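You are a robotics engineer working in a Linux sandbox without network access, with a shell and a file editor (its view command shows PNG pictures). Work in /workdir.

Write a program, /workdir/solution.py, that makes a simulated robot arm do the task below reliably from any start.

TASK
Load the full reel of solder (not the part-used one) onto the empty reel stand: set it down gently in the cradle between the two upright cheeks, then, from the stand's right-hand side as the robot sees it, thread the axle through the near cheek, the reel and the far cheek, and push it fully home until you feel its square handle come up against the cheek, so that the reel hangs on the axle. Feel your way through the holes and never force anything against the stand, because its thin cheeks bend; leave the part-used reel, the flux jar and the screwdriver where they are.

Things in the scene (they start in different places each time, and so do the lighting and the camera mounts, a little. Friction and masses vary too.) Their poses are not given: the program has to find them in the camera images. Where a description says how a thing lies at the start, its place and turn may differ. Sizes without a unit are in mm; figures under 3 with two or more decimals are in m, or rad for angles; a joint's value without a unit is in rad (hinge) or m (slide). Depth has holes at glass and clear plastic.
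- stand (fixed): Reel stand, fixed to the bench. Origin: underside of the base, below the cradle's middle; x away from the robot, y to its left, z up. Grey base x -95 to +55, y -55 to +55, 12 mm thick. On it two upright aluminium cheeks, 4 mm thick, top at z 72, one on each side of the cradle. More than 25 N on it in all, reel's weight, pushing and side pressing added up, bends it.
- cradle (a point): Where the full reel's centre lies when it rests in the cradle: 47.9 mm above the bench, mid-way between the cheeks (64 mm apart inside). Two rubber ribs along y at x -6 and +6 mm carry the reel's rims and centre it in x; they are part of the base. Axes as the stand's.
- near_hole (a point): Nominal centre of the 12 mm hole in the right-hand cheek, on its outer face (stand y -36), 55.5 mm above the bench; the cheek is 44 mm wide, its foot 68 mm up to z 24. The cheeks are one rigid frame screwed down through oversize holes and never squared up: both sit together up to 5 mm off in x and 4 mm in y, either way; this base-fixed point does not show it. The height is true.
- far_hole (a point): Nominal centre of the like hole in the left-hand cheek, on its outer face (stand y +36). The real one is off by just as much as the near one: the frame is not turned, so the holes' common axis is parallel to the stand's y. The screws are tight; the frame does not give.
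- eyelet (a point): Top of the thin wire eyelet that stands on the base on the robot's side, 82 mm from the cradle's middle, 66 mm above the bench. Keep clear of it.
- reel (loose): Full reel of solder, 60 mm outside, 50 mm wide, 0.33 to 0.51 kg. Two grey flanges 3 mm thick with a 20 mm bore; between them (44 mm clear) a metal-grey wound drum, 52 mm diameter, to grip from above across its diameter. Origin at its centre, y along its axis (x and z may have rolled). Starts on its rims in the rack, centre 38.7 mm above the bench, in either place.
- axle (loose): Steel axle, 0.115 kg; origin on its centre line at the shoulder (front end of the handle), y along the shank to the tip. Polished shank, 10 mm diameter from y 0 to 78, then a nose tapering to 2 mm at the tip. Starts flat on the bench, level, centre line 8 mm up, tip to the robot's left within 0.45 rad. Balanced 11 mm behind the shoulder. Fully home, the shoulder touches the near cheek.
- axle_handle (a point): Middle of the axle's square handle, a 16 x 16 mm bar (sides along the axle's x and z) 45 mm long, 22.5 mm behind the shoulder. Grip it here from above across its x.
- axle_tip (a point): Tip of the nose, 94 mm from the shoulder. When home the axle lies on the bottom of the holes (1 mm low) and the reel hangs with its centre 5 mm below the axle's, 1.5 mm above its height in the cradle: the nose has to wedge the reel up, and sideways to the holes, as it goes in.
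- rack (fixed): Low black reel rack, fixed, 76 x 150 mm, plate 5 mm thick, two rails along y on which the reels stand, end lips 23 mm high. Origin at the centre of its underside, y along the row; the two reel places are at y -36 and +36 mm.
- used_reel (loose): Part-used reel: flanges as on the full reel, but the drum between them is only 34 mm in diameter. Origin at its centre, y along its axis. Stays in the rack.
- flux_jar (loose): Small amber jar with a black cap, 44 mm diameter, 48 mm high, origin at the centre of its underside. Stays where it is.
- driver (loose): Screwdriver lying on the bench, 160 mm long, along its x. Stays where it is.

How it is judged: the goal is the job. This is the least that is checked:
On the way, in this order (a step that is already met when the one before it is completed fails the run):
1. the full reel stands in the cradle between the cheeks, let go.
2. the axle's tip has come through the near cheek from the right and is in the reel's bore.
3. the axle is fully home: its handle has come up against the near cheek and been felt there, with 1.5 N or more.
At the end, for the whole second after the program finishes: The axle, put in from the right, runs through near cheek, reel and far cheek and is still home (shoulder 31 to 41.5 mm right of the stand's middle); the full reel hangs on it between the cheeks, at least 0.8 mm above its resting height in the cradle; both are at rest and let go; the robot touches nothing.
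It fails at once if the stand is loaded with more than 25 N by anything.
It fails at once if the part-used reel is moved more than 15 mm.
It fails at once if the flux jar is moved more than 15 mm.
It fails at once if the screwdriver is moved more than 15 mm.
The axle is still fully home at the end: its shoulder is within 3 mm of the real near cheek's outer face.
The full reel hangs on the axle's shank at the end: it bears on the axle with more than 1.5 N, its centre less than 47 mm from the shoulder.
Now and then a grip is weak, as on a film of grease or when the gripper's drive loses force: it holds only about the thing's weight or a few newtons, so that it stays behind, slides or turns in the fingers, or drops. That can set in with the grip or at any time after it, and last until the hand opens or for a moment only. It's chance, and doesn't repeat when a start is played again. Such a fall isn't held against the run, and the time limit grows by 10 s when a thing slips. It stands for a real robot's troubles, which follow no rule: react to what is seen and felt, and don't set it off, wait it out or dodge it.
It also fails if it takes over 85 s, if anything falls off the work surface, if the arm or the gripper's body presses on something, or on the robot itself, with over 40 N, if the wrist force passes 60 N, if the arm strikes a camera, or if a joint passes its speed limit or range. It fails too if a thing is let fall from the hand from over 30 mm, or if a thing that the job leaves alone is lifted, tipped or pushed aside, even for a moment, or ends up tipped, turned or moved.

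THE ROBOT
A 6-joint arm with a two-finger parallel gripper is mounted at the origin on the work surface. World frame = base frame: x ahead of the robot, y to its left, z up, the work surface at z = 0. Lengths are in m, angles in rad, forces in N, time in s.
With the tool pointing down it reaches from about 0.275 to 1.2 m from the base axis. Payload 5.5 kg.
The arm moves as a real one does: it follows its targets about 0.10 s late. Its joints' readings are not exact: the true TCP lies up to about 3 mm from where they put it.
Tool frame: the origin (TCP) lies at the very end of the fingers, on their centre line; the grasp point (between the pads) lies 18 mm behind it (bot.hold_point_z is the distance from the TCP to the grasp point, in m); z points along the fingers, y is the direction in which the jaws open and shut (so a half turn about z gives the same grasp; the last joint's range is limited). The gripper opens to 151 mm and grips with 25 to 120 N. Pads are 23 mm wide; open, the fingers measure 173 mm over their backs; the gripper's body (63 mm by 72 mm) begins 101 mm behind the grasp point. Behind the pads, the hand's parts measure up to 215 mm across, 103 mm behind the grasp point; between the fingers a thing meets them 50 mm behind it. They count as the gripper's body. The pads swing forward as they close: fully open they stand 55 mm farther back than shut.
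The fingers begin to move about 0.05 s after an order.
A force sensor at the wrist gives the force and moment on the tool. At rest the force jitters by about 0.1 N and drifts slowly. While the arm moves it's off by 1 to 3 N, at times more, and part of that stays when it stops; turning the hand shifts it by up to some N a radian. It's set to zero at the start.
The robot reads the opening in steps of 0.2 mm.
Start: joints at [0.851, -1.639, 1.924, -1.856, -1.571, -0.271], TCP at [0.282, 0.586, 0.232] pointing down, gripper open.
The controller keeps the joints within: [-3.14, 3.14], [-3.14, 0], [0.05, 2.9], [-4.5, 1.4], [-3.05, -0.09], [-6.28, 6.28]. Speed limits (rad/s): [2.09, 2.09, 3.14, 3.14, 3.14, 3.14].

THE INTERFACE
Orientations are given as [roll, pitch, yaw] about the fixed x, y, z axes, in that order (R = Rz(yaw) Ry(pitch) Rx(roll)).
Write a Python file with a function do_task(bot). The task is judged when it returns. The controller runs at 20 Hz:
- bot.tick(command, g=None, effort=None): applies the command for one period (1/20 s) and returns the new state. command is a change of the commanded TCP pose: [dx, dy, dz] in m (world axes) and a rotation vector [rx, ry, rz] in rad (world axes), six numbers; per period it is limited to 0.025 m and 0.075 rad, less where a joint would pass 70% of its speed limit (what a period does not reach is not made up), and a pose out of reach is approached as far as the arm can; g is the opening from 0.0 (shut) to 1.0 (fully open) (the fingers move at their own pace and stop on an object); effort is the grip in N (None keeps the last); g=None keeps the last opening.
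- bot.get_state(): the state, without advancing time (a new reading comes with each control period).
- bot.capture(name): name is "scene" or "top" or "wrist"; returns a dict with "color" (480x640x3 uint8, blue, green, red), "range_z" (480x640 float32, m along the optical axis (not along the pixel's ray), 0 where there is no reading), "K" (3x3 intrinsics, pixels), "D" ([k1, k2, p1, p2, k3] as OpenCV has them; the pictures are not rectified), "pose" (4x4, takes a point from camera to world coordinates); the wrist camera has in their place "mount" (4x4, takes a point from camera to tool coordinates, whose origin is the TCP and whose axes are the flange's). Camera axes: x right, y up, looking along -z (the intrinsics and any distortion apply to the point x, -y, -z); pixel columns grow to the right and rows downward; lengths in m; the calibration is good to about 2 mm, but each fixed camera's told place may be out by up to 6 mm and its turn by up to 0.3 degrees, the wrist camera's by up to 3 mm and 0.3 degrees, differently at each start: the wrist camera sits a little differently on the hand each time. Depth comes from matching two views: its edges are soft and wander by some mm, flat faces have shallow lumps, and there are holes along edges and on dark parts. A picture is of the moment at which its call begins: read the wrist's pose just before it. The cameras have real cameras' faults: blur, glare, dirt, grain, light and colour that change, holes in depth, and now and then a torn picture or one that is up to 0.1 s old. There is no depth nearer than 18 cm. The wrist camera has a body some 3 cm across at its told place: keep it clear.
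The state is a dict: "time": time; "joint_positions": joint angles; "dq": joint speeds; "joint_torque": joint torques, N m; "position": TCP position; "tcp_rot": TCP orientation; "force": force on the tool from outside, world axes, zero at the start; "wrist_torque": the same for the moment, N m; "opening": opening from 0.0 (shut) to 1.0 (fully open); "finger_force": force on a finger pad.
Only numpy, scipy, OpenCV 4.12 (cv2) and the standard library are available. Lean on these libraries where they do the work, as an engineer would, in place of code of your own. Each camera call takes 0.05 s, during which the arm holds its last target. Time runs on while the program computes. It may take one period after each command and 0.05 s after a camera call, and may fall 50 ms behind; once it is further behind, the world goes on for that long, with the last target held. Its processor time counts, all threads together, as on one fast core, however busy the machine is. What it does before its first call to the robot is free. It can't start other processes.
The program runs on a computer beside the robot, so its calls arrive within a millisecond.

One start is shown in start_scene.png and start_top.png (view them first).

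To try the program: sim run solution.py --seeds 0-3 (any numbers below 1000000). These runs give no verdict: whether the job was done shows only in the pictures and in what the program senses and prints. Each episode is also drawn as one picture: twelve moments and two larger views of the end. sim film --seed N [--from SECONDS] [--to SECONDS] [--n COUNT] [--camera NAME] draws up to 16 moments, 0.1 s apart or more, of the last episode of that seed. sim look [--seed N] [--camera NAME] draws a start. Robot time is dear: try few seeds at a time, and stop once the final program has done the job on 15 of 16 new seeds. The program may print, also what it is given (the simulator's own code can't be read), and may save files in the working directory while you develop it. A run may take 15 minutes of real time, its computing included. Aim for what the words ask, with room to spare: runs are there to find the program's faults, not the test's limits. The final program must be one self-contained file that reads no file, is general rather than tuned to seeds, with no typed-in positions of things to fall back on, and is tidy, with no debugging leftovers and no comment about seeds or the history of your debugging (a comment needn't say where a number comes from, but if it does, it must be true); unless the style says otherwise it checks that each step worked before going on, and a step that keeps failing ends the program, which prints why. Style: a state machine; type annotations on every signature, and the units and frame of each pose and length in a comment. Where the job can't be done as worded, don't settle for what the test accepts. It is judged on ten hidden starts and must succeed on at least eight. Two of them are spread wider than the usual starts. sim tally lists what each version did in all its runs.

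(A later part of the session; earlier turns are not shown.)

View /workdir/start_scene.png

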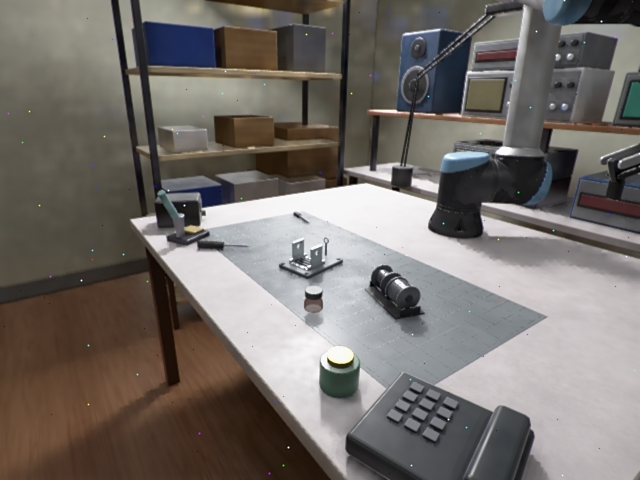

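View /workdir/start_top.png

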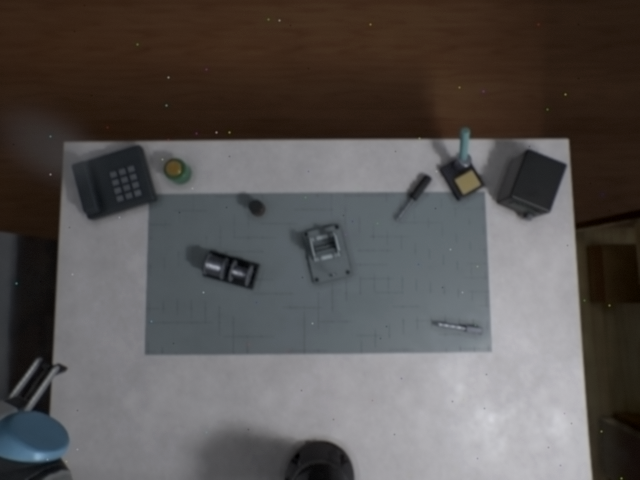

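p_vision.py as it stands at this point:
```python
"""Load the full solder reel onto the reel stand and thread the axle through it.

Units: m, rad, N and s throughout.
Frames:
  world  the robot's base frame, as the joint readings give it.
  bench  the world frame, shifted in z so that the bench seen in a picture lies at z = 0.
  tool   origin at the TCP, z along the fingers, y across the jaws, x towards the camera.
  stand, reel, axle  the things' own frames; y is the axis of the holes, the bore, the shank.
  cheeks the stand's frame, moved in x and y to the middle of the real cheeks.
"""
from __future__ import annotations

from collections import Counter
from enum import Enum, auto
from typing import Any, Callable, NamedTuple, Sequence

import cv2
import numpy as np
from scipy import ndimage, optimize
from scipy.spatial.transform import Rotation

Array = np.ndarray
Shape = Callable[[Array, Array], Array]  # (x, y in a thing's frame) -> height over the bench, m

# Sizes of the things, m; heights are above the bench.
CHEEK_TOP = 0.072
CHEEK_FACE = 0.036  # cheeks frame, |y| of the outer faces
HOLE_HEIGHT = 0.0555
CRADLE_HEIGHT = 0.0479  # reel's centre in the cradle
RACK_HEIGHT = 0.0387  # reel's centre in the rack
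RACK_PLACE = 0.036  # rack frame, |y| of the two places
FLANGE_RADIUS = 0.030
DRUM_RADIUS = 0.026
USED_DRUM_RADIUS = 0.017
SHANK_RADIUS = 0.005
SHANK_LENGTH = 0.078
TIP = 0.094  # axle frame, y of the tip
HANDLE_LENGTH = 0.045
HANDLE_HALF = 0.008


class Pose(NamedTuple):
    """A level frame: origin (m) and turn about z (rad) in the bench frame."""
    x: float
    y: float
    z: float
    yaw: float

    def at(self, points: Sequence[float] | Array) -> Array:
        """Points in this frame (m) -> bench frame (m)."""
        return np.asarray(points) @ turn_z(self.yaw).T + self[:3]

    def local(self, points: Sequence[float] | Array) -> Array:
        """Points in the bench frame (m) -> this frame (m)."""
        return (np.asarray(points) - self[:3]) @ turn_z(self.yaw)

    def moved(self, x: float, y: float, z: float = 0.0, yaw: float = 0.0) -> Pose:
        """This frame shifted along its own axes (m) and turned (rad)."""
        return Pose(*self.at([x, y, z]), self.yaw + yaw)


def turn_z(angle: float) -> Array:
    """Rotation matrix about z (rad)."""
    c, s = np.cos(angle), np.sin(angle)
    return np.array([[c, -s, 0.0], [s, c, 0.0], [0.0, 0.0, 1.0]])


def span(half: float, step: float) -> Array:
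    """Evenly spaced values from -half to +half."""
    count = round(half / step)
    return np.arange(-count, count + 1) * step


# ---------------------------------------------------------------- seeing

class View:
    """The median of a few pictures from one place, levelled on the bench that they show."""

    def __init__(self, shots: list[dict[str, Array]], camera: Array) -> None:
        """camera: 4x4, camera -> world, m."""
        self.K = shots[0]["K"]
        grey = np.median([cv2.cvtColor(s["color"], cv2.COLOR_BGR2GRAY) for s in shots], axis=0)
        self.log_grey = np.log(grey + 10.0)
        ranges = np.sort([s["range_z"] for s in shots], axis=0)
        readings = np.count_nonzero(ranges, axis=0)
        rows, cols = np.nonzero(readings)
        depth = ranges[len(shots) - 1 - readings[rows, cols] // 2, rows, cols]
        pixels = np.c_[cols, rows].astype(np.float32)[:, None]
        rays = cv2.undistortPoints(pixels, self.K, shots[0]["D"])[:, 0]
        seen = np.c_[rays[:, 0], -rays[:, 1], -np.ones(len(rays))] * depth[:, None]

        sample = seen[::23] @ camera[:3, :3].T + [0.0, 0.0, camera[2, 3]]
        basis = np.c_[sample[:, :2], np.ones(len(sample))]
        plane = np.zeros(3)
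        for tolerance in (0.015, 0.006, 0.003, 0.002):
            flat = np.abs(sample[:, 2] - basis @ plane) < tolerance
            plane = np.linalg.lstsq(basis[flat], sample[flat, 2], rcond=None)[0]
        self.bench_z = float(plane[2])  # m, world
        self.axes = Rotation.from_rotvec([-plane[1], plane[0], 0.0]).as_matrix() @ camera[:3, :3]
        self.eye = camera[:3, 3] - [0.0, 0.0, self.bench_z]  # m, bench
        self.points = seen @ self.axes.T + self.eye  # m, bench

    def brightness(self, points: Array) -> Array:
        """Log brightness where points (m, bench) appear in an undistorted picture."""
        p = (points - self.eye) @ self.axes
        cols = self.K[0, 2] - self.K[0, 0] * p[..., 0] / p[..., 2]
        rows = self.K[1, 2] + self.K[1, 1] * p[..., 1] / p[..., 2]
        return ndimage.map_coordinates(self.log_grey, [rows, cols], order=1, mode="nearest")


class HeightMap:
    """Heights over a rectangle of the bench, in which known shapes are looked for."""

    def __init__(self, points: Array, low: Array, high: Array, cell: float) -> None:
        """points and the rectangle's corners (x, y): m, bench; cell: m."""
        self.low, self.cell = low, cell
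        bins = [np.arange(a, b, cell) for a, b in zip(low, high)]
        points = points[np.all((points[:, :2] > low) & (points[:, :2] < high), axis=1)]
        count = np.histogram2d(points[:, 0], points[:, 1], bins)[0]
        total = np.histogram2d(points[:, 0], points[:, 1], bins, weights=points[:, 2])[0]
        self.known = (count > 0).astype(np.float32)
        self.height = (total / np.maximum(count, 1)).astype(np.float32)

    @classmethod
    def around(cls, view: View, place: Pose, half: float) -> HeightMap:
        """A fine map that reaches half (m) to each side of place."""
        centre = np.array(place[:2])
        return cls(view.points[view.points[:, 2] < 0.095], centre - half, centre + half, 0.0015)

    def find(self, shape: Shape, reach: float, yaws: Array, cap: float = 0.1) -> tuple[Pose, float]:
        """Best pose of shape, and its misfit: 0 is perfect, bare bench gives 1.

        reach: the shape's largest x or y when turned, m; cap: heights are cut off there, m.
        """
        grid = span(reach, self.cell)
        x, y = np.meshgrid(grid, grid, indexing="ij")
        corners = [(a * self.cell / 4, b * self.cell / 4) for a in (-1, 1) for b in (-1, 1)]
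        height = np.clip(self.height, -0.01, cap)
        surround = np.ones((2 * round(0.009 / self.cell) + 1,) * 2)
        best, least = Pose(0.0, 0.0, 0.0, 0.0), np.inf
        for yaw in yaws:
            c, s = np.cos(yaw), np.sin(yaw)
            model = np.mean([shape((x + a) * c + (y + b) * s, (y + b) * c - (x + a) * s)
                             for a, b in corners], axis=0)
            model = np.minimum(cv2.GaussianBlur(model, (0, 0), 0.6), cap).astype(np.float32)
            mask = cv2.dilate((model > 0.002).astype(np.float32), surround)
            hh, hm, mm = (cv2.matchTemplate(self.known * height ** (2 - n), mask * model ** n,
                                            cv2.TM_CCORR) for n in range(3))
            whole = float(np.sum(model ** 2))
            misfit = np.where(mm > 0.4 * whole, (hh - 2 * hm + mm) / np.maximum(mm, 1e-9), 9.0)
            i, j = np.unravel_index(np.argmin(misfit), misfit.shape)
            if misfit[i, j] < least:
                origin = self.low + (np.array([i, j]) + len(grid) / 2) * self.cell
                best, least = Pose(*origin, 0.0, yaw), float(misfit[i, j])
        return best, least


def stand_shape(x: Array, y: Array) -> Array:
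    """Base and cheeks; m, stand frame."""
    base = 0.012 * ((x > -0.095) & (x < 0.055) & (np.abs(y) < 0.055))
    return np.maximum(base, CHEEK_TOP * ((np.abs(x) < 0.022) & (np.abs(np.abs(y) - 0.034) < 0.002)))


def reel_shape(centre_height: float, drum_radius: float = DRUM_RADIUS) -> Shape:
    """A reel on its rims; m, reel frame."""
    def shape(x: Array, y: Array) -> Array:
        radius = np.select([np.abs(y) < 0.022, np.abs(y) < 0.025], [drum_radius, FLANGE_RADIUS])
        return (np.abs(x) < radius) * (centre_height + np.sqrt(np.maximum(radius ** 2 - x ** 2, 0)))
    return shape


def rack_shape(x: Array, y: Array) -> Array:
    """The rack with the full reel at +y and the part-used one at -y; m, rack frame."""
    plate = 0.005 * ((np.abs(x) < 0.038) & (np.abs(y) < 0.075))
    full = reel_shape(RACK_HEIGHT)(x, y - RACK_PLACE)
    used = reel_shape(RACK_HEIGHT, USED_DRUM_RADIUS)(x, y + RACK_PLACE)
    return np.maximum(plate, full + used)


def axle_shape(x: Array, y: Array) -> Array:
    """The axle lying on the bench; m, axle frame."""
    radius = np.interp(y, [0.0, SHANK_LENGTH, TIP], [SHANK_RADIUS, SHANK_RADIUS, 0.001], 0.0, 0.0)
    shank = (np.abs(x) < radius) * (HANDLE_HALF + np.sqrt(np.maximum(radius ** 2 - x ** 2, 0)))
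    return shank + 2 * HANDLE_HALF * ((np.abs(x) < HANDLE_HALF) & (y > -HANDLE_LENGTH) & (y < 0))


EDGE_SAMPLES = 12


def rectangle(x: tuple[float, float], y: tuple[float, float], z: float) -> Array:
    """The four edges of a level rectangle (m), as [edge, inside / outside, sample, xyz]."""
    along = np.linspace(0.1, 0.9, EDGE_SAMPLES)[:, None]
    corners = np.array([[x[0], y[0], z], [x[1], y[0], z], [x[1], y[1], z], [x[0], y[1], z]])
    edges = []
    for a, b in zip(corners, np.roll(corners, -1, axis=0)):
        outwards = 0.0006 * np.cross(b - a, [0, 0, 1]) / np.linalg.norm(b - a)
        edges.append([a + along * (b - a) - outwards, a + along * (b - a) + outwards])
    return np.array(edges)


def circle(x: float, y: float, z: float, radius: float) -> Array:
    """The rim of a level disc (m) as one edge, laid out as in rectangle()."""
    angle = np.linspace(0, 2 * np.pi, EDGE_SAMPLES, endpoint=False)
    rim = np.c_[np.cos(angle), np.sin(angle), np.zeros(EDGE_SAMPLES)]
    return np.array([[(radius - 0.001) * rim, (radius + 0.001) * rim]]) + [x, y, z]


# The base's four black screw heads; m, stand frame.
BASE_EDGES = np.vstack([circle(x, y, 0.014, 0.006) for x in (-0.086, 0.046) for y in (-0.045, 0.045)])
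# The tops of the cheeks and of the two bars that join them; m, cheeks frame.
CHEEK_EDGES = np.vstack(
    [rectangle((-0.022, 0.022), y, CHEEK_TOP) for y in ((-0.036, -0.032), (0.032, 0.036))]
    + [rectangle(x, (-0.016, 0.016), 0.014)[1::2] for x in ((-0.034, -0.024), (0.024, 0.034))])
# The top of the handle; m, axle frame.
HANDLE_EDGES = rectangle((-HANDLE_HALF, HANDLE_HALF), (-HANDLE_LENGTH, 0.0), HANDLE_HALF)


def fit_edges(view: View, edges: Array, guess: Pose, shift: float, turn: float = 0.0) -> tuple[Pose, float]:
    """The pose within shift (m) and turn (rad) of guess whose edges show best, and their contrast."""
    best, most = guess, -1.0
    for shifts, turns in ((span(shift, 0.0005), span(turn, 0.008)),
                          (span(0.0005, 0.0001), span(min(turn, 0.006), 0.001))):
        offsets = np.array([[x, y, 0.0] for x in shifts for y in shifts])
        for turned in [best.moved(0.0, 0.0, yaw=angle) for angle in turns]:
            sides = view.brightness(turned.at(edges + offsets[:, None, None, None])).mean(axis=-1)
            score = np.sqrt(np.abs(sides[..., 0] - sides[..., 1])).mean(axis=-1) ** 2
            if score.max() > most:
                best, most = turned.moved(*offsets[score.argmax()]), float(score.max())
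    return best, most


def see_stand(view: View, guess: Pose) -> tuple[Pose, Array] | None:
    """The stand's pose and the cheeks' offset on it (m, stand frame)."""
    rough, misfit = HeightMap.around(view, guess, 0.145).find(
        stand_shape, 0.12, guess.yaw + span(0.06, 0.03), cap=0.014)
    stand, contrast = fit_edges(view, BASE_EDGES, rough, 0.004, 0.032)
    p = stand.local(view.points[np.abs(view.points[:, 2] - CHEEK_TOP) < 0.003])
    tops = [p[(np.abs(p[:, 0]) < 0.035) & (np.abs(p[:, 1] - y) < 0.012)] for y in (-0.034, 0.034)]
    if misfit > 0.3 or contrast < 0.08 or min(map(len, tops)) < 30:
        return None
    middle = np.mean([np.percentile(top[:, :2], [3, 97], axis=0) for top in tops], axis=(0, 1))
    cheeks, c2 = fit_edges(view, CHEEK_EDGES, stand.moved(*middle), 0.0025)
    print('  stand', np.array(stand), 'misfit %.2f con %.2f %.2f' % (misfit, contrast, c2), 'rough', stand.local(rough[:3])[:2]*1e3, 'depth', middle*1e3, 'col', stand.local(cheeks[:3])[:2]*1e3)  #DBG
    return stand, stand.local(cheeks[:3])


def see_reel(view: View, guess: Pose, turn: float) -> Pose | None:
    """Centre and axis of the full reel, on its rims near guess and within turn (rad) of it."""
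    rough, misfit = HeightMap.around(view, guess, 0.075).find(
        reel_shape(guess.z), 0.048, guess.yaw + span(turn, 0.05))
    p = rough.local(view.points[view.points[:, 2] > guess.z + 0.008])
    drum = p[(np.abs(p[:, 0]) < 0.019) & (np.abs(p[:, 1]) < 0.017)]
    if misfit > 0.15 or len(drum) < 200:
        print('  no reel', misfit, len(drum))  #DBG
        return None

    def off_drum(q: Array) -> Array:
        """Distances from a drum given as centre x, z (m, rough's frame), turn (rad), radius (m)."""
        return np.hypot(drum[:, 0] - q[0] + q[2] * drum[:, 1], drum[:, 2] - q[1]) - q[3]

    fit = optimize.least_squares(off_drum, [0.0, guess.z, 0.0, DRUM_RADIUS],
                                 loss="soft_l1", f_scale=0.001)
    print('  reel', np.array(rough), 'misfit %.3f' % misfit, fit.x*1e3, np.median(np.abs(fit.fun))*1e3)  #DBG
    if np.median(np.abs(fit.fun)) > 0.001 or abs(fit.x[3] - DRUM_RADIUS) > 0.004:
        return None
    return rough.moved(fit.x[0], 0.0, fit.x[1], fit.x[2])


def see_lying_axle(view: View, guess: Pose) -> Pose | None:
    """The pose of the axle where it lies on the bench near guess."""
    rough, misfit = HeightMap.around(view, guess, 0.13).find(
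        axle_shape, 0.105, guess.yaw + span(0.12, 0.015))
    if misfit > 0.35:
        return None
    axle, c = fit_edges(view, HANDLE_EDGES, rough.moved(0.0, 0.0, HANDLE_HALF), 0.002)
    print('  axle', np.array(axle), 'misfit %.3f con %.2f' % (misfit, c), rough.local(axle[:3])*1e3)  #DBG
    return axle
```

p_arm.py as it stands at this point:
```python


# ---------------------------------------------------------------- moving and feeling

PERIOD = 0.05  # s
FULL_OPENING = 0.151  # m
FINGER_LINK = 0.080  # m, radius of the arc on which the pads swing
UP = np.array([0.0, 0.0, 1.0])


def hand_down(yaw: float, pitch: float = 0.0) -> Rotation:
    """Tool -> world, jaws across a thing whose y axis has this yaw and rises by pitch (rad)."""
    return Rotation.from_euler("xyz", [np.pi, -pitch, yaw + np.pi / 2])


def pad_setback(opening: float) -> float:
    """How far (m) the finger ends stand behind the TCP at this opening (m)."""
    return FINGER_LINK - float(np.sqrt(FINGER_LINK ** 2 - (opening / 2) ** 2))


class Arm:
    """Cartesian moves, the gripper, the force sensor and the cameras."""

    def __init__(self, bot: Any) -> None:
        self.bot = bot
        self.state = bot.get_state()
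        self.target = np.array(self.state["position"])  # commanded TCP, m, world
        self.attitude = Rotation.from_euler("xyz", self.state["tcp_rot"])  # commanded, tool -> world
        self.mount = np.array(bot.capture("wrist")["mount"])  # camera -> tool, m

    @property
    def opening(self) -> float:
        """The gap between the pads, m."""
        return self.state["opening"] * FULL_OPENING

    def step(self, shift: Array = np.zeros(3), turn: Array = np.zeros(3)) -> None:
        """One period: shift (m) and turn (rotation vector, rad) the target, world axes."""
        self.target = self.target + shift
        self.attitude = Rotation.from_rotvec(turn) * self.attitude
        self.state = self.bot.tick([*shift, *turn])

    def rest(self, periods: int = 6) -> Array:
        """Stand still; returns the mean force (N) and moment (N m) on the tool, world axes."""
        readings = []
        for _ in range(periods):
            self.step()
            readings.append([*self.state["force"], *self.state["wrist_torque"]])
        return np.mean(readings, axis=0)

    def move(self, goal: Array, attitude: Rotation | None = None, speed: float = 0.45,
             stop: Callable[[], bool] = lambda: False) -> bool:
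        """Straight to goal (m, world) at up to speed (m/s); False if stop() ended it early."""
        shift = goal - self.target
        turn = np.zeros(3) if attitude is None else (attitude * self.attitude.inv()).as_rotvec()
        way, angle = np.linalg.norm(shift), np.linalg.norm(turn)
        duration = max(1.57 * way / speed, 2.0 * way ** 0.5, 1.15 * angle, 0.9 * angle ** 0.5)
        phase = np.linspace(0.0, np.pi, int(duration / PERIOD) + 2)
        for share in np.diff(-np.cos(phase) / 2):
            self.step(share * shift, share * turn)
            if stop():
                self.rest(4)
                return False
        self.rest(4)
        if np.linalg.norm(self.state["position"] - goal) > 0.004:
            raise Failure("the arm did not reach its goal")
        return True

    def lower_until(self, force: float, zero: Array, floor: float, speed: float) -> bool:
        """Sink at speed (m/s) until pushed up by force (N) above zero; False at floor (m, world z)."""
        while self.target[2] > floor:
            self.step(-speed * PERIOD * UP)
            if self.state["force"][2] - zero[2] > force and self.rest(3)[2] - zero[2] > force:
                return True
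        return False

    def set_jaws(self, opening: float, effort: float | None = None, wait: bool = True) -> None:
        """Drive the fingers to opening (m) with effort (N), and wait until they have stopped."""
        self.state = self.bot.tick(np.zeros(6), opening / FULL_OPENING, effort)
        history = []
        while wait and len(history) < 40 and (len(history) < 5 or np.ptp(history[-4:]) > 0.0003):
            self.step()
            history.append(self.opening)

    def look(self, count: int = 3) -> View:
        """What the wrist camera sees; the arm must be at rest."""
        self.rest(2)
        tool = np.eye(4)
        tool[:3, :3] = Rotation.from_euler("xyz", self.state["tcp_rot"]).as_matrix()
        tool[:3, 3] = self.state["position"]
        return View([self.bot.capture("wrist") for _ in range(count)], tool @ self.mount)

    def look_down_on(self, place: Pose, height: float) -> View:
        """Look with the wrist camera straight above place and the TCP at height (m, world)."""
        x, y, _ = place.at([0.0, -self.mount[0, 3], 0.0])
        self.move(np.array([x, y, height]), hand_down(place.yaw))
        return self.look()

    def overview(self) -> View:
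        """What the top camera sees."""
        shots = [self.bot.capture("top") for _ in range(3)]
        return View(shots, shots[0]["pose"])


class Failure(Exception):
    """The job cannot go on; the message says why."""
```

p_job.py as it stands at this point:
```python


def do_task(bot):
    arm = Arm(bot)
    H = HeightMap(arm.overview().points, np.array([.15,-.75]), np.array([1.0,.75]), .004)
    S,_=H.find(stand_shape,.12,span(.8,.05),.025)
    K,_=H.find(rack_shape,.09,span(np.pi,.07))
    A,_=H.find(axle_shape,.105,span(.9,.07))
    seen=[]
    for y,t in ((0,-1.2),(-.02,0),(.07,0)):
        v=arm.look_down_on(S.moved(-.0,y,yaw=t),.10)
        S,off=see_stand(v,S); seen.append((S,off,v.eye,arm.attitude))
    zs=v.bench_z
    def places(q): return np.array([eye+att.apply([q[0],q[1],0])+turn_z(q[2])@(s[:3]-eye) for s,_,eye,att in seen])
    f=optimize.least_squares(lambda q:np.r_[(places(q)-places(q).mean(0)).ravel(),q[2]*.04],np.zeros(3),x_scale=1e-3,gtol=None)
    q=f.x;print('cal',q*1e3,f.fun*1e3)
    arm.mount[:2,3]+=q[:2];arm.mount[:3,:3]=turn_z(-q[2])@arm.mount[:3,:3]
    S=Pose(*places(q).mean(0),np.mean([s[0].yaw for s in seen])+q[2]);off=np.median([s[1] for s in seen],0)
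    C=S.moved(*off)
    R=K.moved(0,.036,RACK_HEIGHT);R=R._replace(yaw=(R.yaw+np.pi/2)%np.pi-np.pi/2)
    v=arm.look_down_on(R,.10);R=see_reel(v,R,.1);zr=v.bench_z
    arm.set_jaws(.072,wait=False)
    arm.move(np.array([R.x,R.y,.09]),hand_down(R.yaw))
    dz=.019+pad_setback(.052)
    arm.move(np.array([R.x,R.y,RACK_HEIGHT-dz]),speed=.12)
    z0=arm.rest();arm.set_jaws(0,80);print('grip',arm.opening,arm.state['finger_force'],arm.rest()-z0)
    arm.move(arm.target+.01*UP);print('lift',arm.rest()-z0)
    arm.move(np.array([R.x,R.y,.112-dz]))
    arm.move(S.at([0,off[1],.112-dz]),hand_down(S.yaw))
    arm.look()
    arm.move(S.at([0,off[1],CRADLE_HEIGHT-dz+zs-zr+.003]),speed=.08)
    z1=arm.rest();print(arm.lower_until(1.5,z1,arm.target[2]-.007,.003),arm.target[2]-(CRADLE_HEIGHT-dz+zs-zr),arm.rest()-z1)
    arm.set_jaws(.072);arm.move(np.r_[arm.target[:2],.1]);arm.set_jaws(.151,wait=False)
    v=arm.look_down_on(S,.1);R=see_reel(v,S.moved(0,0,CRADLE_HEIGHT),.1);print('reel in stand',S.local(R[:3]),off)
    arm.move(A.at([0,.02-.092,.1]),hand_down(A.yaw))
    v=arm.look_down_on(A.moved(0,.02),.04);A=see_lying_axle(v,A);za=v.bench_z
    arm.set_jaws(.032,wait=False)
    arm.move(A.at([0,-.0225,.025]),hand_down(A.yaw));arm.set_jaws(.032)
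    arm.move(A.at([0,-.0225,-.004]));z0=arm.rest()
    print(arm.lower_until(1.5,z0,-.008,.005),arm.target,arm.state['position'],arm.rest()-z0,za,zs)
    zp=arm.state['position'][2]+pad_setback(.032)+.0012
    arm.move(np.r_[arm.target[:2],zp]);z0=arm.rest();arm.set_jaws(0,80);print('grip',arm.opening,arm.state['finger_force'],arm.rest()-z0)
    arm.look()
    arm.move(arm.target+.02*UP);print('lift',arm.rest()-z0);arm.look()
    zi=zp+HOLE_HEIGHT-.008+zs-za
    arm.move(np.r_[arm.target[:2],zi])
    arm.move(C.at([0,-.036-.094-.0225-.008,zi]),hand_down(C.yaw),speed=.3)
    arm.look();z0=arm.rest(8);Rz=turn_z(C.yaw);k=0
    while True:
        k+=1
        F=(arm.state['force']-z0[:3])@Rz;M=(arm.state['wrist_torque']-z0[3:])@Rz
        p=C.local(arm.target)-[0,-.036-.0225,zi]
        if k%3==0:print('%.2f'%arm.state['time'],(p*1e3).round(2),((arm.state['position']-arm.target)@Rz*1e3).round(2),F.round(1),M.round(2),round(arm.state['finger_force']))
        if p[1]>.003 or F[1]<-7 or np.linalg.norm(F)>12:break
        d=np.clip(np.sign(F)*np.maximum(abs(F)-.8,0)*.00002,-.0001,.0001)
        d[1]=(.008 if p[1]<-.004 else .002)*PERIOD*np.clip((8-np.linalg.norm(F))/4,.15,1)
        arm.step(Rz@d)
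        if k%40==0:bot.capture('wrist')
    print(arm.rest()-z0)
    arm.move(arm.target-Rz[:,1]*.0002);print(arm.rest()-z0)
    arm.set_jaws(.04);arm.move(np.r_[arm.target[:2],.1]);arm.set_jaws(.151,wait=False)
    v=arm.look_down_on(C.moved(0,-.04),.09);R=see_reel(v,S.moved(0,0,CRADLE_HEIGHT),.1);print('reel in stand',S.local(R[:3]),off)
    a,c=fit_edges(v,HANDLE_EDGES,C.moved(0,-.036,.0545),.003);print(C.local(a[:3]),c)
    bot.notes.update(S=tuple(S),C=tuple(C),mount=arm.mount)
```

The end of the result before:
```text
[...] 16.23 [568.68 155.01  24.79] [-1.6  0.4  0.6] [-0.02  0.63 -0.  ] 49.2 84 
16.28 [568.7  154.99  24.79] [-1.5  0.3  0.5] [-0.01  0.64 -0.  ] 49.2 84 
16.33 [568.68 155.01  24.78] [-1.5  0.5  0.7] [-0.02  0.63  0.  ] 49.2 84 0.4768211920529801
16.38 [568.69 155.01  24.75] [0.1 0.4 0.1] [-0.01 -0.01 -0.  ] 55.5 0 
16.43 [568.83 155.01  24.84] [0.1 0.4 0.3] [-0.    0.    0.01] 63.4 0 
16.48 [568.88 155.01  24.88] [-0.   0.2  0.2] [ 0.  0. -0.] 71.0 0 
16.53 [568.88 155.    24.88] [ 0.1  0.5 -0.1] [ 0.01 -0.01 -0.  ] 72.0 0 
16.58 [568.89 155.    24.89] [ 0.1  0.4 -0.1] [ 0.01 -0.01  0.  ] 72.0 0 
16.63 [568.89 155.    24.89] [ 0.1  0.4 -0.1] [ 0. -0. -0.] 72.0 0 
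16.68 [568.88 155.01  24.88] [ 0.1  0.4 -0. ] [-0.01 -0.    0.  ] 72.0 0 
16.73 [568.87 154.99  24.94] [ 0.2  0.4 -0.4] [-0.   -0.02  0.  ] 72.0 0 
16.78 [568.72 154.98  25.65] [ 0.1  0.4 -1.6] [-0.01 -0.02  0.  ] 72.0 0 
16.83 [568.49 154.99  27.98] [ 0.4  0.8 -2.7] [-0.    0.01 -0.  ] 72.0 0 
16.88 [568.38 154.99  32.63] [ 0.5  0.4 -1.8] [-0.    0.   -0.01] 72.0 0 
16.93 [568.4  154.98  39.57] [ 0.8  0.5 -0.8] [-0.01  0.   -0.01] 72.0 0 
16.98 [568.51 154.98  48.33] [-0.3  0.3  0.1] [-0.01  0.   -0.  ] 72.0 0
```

```bash
cd /workdir; python3 - <<'E'
s=open('p_vision.py').read()
s=s.replace("        surround = np.ones((2 * round(0.009 / self.cell) + 1,) * 2)\n","")
s=s.replace(".astype(np.float32), surround)",".astype(np.float32), np.ones((5, 5)))")
s=s.replace("if misfit > 0.15 or len(drum)","if misfit > 0.3 or len(drum)")
open('p_vision.py','w').write(s)
s=open('p_arm.py').read()
s=s.replace('''    def look(self''','''    def grip(self, width: float, effort: float) -> bool:
        """Close softly on a thing of this width (m), then squeeze (N); True if it is there."""
        for opening in np.arange(width + 0.004, width - 0.004, -0.0007):
            self.state = self.bot.tick(np.zeros(6), opening / FULL_OPENING, 25.0)
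        for squeeze in np.linspace(25.0, effort, 4):
            self.state = self.bot.tick(np.zeros(6), 0.0, squeeze)
        self.rest(4)
        return abs(self.opening - width) < 0.005

    def look(self''',1)
open('p_arm.py','w').write(s)
s=open('p_job.py').read()
s=s.replace("arm.set_jaws(0,80)","arm.grip(.052,70)",1).replace("arm.set_jaws(0,80)","arm.grip(.016,70)",1)
open('p_job.py','w').write(s)
E
cat p_vision.py p_arm.py p_job.py p_log.py > dev.py; sim run dev.py --seeds 1
```

```text
seed 1: stopped at 50.28 s: the program stopped with an error, or used up its computing time (50.28 s, 0.72 s of it while the program computed)
  peaks (forces smoothed over 0.04 s; joint_speed as a share of its limit): {'wrist_N': 25.26, 'joint_speed': 0.46}
  printed:
      stand [0.5651 0.1565 0.     0.23  ] misfit 0.01 con 0.91 0.45 rough [0.2 0.2] depth [-2.649  -0.4257] col [-3.049  -0.6257]
      stand [0.5663 0.1524 0.     0.231 ] misfit 0.02 con 0.99 0.45 rough [-1.6005 -0.2985] depth [-3.3544 -0.5485] col [-3.1544 -0.4485]
      stand [0.5668 0.1527 0.     0.229 ] misfit 0.01 con 0.93 0.40 rough [-0.799 -0.401] depth [-3.1633 -0.5634] col [-3.2633 -0.7634]
    cal [ 2.3706  2.8924 -4.0376] [ 0.0001  0.0001  0.     -0.049  -0.1225  0.      0.0489  0.1224  0.     -0.1615]
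      reel [ 0.5431  0.3546  0.     -0.2716] misfit 0.033 [-0.0171 39.1836 -8.4997 24.9631] 0.29047542842235846
    grip 0.049565649867374 71.72194134676829 [-0.2793 -0.3989  6.0971 -0.1019  0.1559 -0.002 ]
    lift [ 0.18   -0.4302 -3.7187 -0.0061  0.0012 -0.0071]
    True 0.00029999999999998084 [-1.7643  0.0565  4.0146 -0.009   0.6186  0.0037]
      reel [0.568  0.1548 0.     0.226 ] misfit 0.043 [-0.3108 47.6306  7.3277 25.4711] 0.30909514928895676
    reel in stand [-0.0012 -0.0006  0.0476] [-0.0032 -0.0006  0.    ]
      axle [ 0.4545 -0.3078  0.008  -0.365 ] misfit 0.032 con 0.34 [0.5 2.3 8. ]
    True [ 0.4465 -0.3288 -0.001 ] [ 0.4466 -0.3289 -0.0005] [-6.768   8.9026 22.4605  3.6706  2.8503 -0.0146] 0.0011582876947417158 0.0011486312299900164
    grip 0.01050791777188329 73.15838838148466 [-0.0241  1.1113 12.3305  0.4797 -0.0483  0.0006]
    lift [-0.0592 -0.1901 -1.1964 -0.0111  0.0059  0.0009]
    32.02 [   0.  -101.2    0. ] [-0.08 -0.57 -0.08] [-0.  -0.1 -0.2] [-0.02  0.   -0.01] 72
    32.17 [   0. -100.    0.] [-0.1  -0.72 -0.11] [-0.  -0.1 -0.2] [-0. -0.  0.] 72
    32.33 [ -0.  -98.8   0. ] [-0.09 -0.7  -0.08] [-0.2  0.   0.1] [-0.01  0.   -0.  ] 72
    32.48 [ -0.  -97.6   0. ] [-0.08 -0.72 -0.08] [0.1 0.1 0.2] [ 0.01 -0.   -0.  ] 72
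    32.62 [ -0.  -96.4   0. ] [-0.09 -0.71 -0.09] [-0.1  0.   0.1] [-0.    0.01  0.  ] 72
    32.77 [ -0.  -95.2   0. ] [-0.09 -0.72 -0.09] [-0.2  0.3  0.2] [ 0. -0.  0.] 72
    32.92 [ -0. -94.   0.] [-0.1  -0.69 -0.1 ] [ 0.3 -0.1  0.3] [0.   0.   0.01] 72
    33.08 [ -0.  -92.8   0. ] [-0.1  -0.72 -0.08] [-0.2 -0.1  0.1] [0.01 0.01 0.01] 72
    33.23 [ -0.  -91.6   0. ] [-0.11 -0.72 -0.11] [-0.1 -0.1  0.5] [ 0.   -0.01  0.  ] 72
    33.38 [ -0.  -90.4   0. ] [-0.1  -0.72 -0.08] [-0.2 -0.1 -0.1] [ 0.01 -0.   -0.01] 72
    33.52 [ -0.  -89.2   0. ] [-0.1  -0.71 -0.09] [-0.2  0.4 -0. ] [-0.   -0.01 -0.  ] 72
    33.67 [ -0. -88.   0.] [-0.1  -0.72 -0.09] [0.2 0.3 0.1] [-0.  0.  0.] 72
    33.83 [ -0.  -86.8   0. ] [-0.1  -0.7  -0.11] [ 0.4  0.1 -0. ] [ 0. -0. -0.] 72
    34.02 [ -0.  -85.6   0. ] [-0.09 -0.47 -0.09] [ 0.2 -0.4 -0.2] [-0.02  0.01 -0.  ] 72
    34.17 [ -0.  -84.4   0. ] [-0.1  -0.69 -0.1 ] [ 0.1 -0.1 -0.2] [-0.    0.   -0.01] 72
    34.33 [ -0.  -83.2   0. ] [-0.09 -0.71 -0.09] [ 0.1 -0.3  0.2] [-0.01 -0.    0.  ] 72
    34.48 [ -0. -82.   0.] [-0.1  -0.71 -0.1 ] [ 0.2 -0.   0.1] [ 0.    0.01 -0.  ] 72
    34.62 [ -0.  -80.8   0. ] [-0.1  -0.73 -0.09] [ 0.1 -0.1  0.6] [ 0.   -0.01 -0.01] 72
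    34.77 [ -0.  -79.6   0. ] [-0.1  -0.72 -0.09] [ 0.1 -0.2 -0. ] [-0.   -0.01  0.  ] 72
    34.92 [ -0.  -78.4   0. ] [-0.09 -0.71 -0.09] [ 0.3 -0.2 -0.1] [ 0.    0.   -0.01] 72
    35.08 [ -0.  -77.2   0. ] [-0.1  -0.72 -0.09] [ 0.2 -0.2  0.1] [-0.01 -0.02 -0.01] 72
    35.23 [ -0. -76.   0.] [-0.06 -0.74 -0.06] [-0.1 -0.1  0.8] [-0.01 -0.01  0.01] 72
    35.38 [ -0.  -74.8   0. ] [-0.06 -0.74 -0.04] [0.3 0.  0.7] [ 0.   -0.01 -0.  ] 72
    35.52 [ -0.  -73.6   0. ] [-0.05 -0.76 -0.03] [ 0.3 -0.2  0.9] [ 0.    0.01 -0.  ] 72
    35.67 [ -0.   -72.4    0.01] [-0.02 -0.76 -0.03] [ 0.2 -0.3  0.7] [-0.07 -0.02 -0.01] 72
    35.83 [ -0.   -71.2    0.01] [-0.01 -0.81 -0.  ] [ 0.3 -0.4  0.7] [-0.22 -0.04 -0.01] 72
    35.98 [ -0.   -70.     0.01] [-0.   -0.85  0.  ] [ 0.3 -0.8  0.7] [-0.35 -0.07 -0.02] 72
    36.17 [ -0.   -68.8    0.01] [-0.01 -0.82  0.  ] [ 0.1 -1.1  0.6] [-0.39 -0.03 -0.01] 72
    36.33 [ -0.   -67.6    0.01] [-0.01 -0.86  0.01] [ 0.1 -1.2  0.7] [-0.4  -0.03  0.  ] 72
    36.48 [ -0.   -66.4    0.01] [-0.01 -0.86  0.01] [ 0.1 -1.2  0.6] [-0.41 -0.03 -0.01] 72
    36.62 [ -0.   -65.2    0.01] [ 0.01 -0.87  0.01] [ 0.2 -1.1  0.5] [-0.39 -0.03 -0.02] 72
    36.77 [ -0.   -64.     0.01] [-0.01 -0.87  0.  ] [ 0.5 -1.3  0.4] [-0.45 -0.04 -0.02] 72
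    36.92 [ -0.   -62.8    0.01] [ 0.   -0.82 -0.01] [ 0.3 -1.2  0.6] [-0.34 -0.06 -0.02] 72
    37.08 [ -0.   -61.6    0.02] [-0.   -0.83 -0.  ] [ 0.4 -1.2  0.9] [-0.33 -0.07 -0.02] 72
    37.23 [ -0.   -60.4    0.02] [ 0.   -0.83 -0.  ] [ 0.4 -1.1  0.7] [-0.33 -0.07 -0.03] 72
    37.38 [ -0.   -59.2    0.02] [ 0.02 -0.83  0.01] [ 0.6 -0.5  0.5] [-0.32 -0.07 -0.01] 72
    37.52 [ -0.   -58.     0.02] [-0.01 -0.83 -0.  ] [ 0.6 -0.8  0.5] [-0.33 -0.07 -0.02] 72
    37.67 [ -0.   -56.8    0.02] [-0.01 -0.83  0.  ] [ 0.6 -0.8  0.5] [-0.33 -0.08 -0.01] 72
    37.83 [ -0.   -55.6    0.02] [-0.   -0.85  0.  ] [ 0.4 -0.9  0.8] [-0.33 -0.08 -0.02] 72
    37.98 [ -0.   -54.4    0.02] [ 0.   -0.83 -0.  ] [ 0.5 -0.5  0.7] [-0.34 -0.09 -0.02] 72
    38.17 [ -0.   -53.2    0.02] [ 0.   -0.74  0.01] [ 0.3 -0.8  0.8] [-0.34 -0.08 -0.03] 72
    38.33 [  0.01 -52.     0.02] [-0.   -0.84  0.01] [ 0.6 -1.2  0.7] [-0.34 -0.09 -0.03] 72
    38.48 [  0.01 -50.8    0.02] [ 0.01 -0.85  0.01] [ 0.7 -1.2  0.6] [-0.34 -0.1  -0.03] 72
    38.62 [  0.01 -49.6    0.02] [ 0.01 -0.85  0.01] [ 0.8 -1.1  0.5] [-0.33 -0.09 -0.03] 72
    38.77 [  0.01 -48.4    0.03] [ 0.03 -0.86  0.01] [ 0.7 -0.7  0.9] [-0.33 -0.09 -0.02] 72
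    38.92 [  0.01 -47.2    0.03] [ 0.01 -0.84  0.01] [ 0.6 -1.   0.5] [-0.33 -0.1  -0.02] 72
    39.08 [  0.01 -46.     0.03] [ 0.02 -0.84  0.01] [ 0.5 -0.9  0.8] [-0.33 -0.1  -0.02] 72
    39.23 [  0.01 -44.8    0.03] [-0.   -0.85 -0.  ] [ 0.6 -0.7  1. ] [-0.33 -0.1  -0.03] 72
    39.38 [  0.01 -43.6    0.04] [ 0.02 -0.84  0.02] [ 0.8 -0.7  0.6] [-0.33 -0.1  -0.03] 72
    39.52 [  0.01 -42.4    0.04] [ 0.02 -0.85  0.02] [ 0.4 -0.7  0.6] [-0.34 -0.12 -0.02] 72
    39.67 [  0.01 -41.2    0.04] [ 0.02 -0.84  0.01] [ 0.5 -0.7  0.9] [-0.34 -0.11 -0.02] 72
    39.83 [  0.01 -40.     0.04] [ 0.02 -0.84  0.02] [ 0.4 -0.8  0.7] [-0.35 -0.11 -0.01] 72
    39.98 [  0.01 -38.8    0.04] [ 0.03 -0.86  0.04] [ 0.3 -1.1  0.7] [-0.34 -0.12 -0.03] 72
    40.17 [  0.01 -37.6    0.04] [ 0.01 -0.62  0.02] [ 0.4 -0.7  0.8] [-0.35 -0.13 -0.03] 72
    40.33 [  0.01 -36.4    0.04] [ 0.03 -0.84  0.02] [ 0.5 -0.7  0.5] [-0.36 -0.13 -0.03] 72
    40.48 [  0.01 -35.2    0.04] [ 0.02 -0.85  0.02] [ 0.4 -0.9  0.8] [-0.38 -0.14 -0.02] 72
    40.62 [  0.01 -34.     0.04] [ 0.04 -0.86  0.04] [ 0.9 -1.   0.7] [-0.4  -0.15 -0.03] 72
    40.77 [  0.01 -32.8    0.04] [ 0.04 -0.87  0.04] [ 0.6 -0.8  0.8] [-0.42 -0.15 -0.03] 72
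    40.92 [  0.02 -31.6    0.05] [ 0.05 -0.88  0.04] [ 0.8 -0.9  1.1] [-0.44 -0.17 -0.04] 72
    41.08 [  0.02 -30.4    0.06] [ 0.04 -0.89  0.04] [ 0.7 -1.   0.9] [-0.46 -0.17 -0.04] 72
    41.23 [  0.04 -29.2    0.06] [ 0.03 -0.88  0.03] [ 0.8 -1.4  0.7] [-0.46 -0.18 -0.04] 72
    41.38 [  0.04 -28.     0.07] [ 0.05 -0.91  0.03] [ 0.6 -1.1  1.3] [-0.49 -0.18 -0.04] 72
    41.52 [  0.04 -26.8    0.09] [ 0.05 -0.88  0.03] [ 0.5 -1.2  0.9] [-0.49 -0.18 -0.03] 72
    41.67 [  0.04 -25.6    0.1 ] [ 0.04 -0.88  0.03] [ 0.5 -1.   0.6] [-0.51 -0.19 -0.04] 72
    41.83 [  0.04 -24.4    0.1 ] [ 0.05 -0.89  0.04] [ 0.5 -1.5  0.8] [-0.53 -0.18 -0.03] 72
    41.98 [  0.04 -23.2    0.1 ] [ 0.06 -0.91  0.04] [ 0.8 -1.3  0.9] [-0.56 -0.19 -0.03] 72
    42.12 [  0.04 -22.     0.11] [ 0.05 -0.91  0.04] [ 0.5 -1.4  0.9] [-0.61 -0.2  -0.04] 72
    42.33 [  0.04 -20.8    0.12] [ 0.06 -0.9   0.05] [ 0.9 -1.5  0.7] [-0.65 -0.19 -0.03] 72
    42.48 [  0.04 -19.6    0.12] [ 0.06 -0.91  0.05] [ 1.  -1.7  0.6] [-0.65 -0.2  -0.03] 72
    42.62 [  0.05 -18.4    0.12] [ 0.06 -0.92  0.05] [ 0.8 -1.4  0.6] [-0.66 -0.2  -0.03] 72
    42.77 [  0.05 -17.2    0.12] [ 0.06 -0.92  0.04] [ 0.5 -1.6  0.2] [-0.64 -0.2  -0.03] 72
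    42.92 [  0.05 -16.     0.12] [ 0.07 -0.93  0.06] [ 0.5 -2.1  0.2] [-0.8  -0.27 -0.03] 72
    43.08 [  0.05 -14.8    0.12] [ 0.07 -0.98  0.05] [ 0.6 -2.5  0.3] [-0.98 -0.27 -0.04] 72
    43.23 [  0.05 -13.6    0.12] [ 0.12 -1.04  0.1 ] [ 0.3 -2.2  0.2] [-1.16 -0.27 -0.03] 72
    43.38 [  0.05 -12.4    0.12] [ 0.09 -1.06  0.08] [ 0.6 -2.8  0.6] [-1.21 -0.23 -0.02] 72
    43.52 [  0.05 -11.2    0.12] [ 0.09 -1.08  0.09] [ 0.7 -3.5  0.3] [-1.49 -0.21 -0.03] 72
    43.67 [  0.06 -10.     0.12] [ 0.1  -1.02  0.1 ] [ 0.8 -2.3  0.4] [-1.   -0.24 -0.03] 72
    43.83 [ 0.06 -8.8   0.12] [ 0.05 -1.01  0.06] [ 1.1 -2.6  0. ] [-1.01 -0.19 -0.03]Traceback (most recent call last):
      File "/workdir/dev.py", line 472, in do_task
        print('log',key);_pk.dump((L.ticks,L.shots,L.notes),open(f'data/r_{key}.pkl','wb'))
                         ~~~~~~~~^^^^^^^^^^^^^^^^^^^^^^^^^^^^^^^^^^^^^^^^^^^^^^^^^^^^^^^^^^
    OSError: [Errno 27] File too large
     72
    43.98 [ 0.07 -7.6   0.12] [ 0.02 -0.96  0.02] [ 0.7 -2.3  0.1] [-0.84 -0.18 -0.02] 72
    44.12 [ 0.07 -6.4   0.12] [ 0.02 -0.95  0.02] [ 0.7 -2.2  0.2] [-0.82 -0.17 -0.02] 72
    44.33 [ 0.07 -5.2   0.12] [ 0.02 -0.85  0.03] [ 0.5 -2.2 -0.1] [-0.82 -0.15 -0.02] 72
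    44.48 [ 0.07 -4.    0.12] [ 0.02 -0.95  0.02] [ 0.6 -2.  -0. ] [-0.81 -0.16 -0.02] 72
    44.62 [ 0.07 -3.7   0.12] [-0.   -0.41 -0.01] [ 0.8 -2.4 -0.2] [-0.8  -0.16 -0.02] 72
    44.77 [ 0.07 -3.4   0.12] [ 0.   -0.36  0.01] [ 0.6 -2.3 -0.6] [-0.8  -0.16 -0.02] 72
    44.92 [ 0.07 -3.1   0.12] [-0.   -0.37  0.01] [ 0.5 -2.3 -0.5] [-0.81 -0.17 -0.02] 72
    45.08 [ 0.07 -2.8   0.12] [ 0.   -0.37 -0.  ] [ 0.6 -2.2 -0.3] [-0.8  -0.16 -0.02] 72
    45.23 [ 0.07 -2.5   0.12] [ 0.02 -0.38  0.02] [ 0.5 -2.5 -0.2] [-0.8  -0.16 -0.02] 72
    45.38 [ 0.07 -2.2   0.12] [ 0.02 -0.37  0.01] [ 0.7 -2.3 -0.1] [-0.8  -0.17 -0.02] 72
    45.52 [ 0.07 -1.9   0.12] [ 0.02 -0.37  0.02] [ 0.8 -2.2 -0.2] [-0.81 -0.17 -0.02] 72
    45.67 [ 0.07 -1.6   0.12] [ 0.   -0.37 -0.  ] [ 0.6 -2.4 -0.1] [-0.8  -0.18 -0.02] 72
    45.83 [ 0.07 -1.3   0.12] [ 0.   -0.37  0.01] [ 0.7 -2.4 -0.4] [-0.81 -0.17 -0.02] 72
    45.98 [ 0.07 -1.    0.12] [ 0.01 -0.37  0.  ] [ 0.6 -2.2 -0. ] [-0.81 -0.17 -0.01] 72
    46.12 [ 0.07 -0.7   0.12] [ 0.01 -0.38  0.01] [ 0.5 -2.  -0.3] [-0.81 -0.18 -0.01] 72
    46.33 [ 0.07 -0.4   0.12] [ 0.02 -0.33  0.01] [ 0.2 -2.  -0.2] [-0.8  -0.18 -0.01] 72
    46.48 [ 0.07 -0.1   0.12] [ 0.03 -0.36  0.02] [ 0.5 -2.2  0. ] [-0.8  -0.18 -0.  ] 72
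    46.62 [0.07 0.2  0.12] [ 0.02 -0.38  0.02] [ 0.4 -2.3 -0. ] [-0.8  -0.18 -0.01] 72
    46.77 [0.07 0.5  0.12] [ 0.01 -0.36  0.01] [ 0.5 -2.3 -0.1] [-0.8  -0.18 -0.02] 72
    46.92 [0.07 0.8  0.12] [ 0.01 -0.38  0.02] [ 0.5 -2.8 -0.1] [-1.11 -0.16 -0.01] 72
    47.08 [0.07 1.08 0.12] [ 0.01 -0.58  0.03] [ 0.5 -5.2 -0.8] [-2.06 -0.13  0.  ] 72
    47.23 [0.07 1.23 0.11] [ 0.04 -0.69  0.08] [ 0.1 -7.1 -1. ] [-2.72 -0.09  0.03] 72
    [ 1.8948 -7.2339 -1.1297 -2.7661 -0.7035  0.0246]
    [ 1.6896 -6.313  -0.8369 -2.42   -0.6124  0.0152]
      reel [0.565  0.1608 0.     0.226 ] misfit 0.051 [-0.4961 49.7408 -5.3726 24.8801] 0.33457687696800475
    reel in stand [-0.003   0.006   0.0497] [-0.0032 -0.0006  0.    ]
    [ 0.0008 -0.0361  0.0545] 0.47469348880587814
    log 29088
seed 1 drawn, picture: /workdir/pics/film_5_1.png
1 run
```

View /workdir/pics/film_5_1.png

```bash
cd /workdir; ls -la data; sim film --seed 1 --from 26 --to 47.5 --n 6 --camera wrist
```

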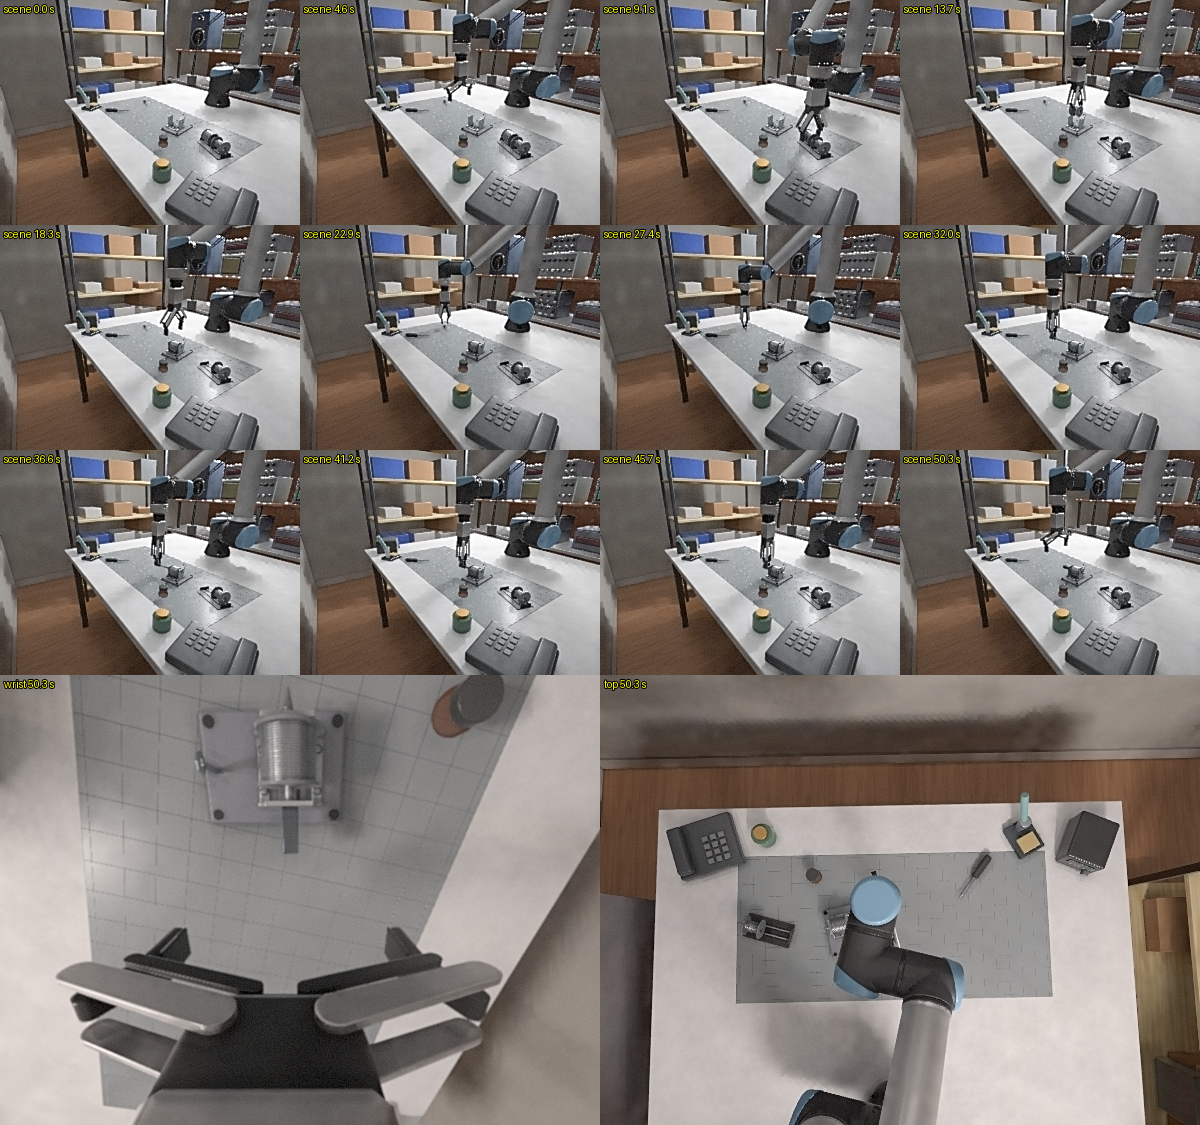

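```text
total 204588
drwxr-xr-x 2 agent agent     4096 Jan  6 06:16 .
drwxr-xr-x 4 agent agent     4096 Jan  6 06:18 ..
-rw-r--r-- 1 agent agent 25810967 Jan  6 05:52 p0_29088.pkl
-rw-r--r-- 1 agent agent 58269023 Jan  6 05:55 p1_29088.pkl
-rw-r--r-- 1 agent agent 58296152 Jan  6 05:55 p1_40518.pkl
-rw-r--r-- 1 agent agent 67108864 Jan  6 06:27 r_29088.pkl
picture: /workdir/pics/part_0_1.png
```

View /workdir/pics/part_0_1.png

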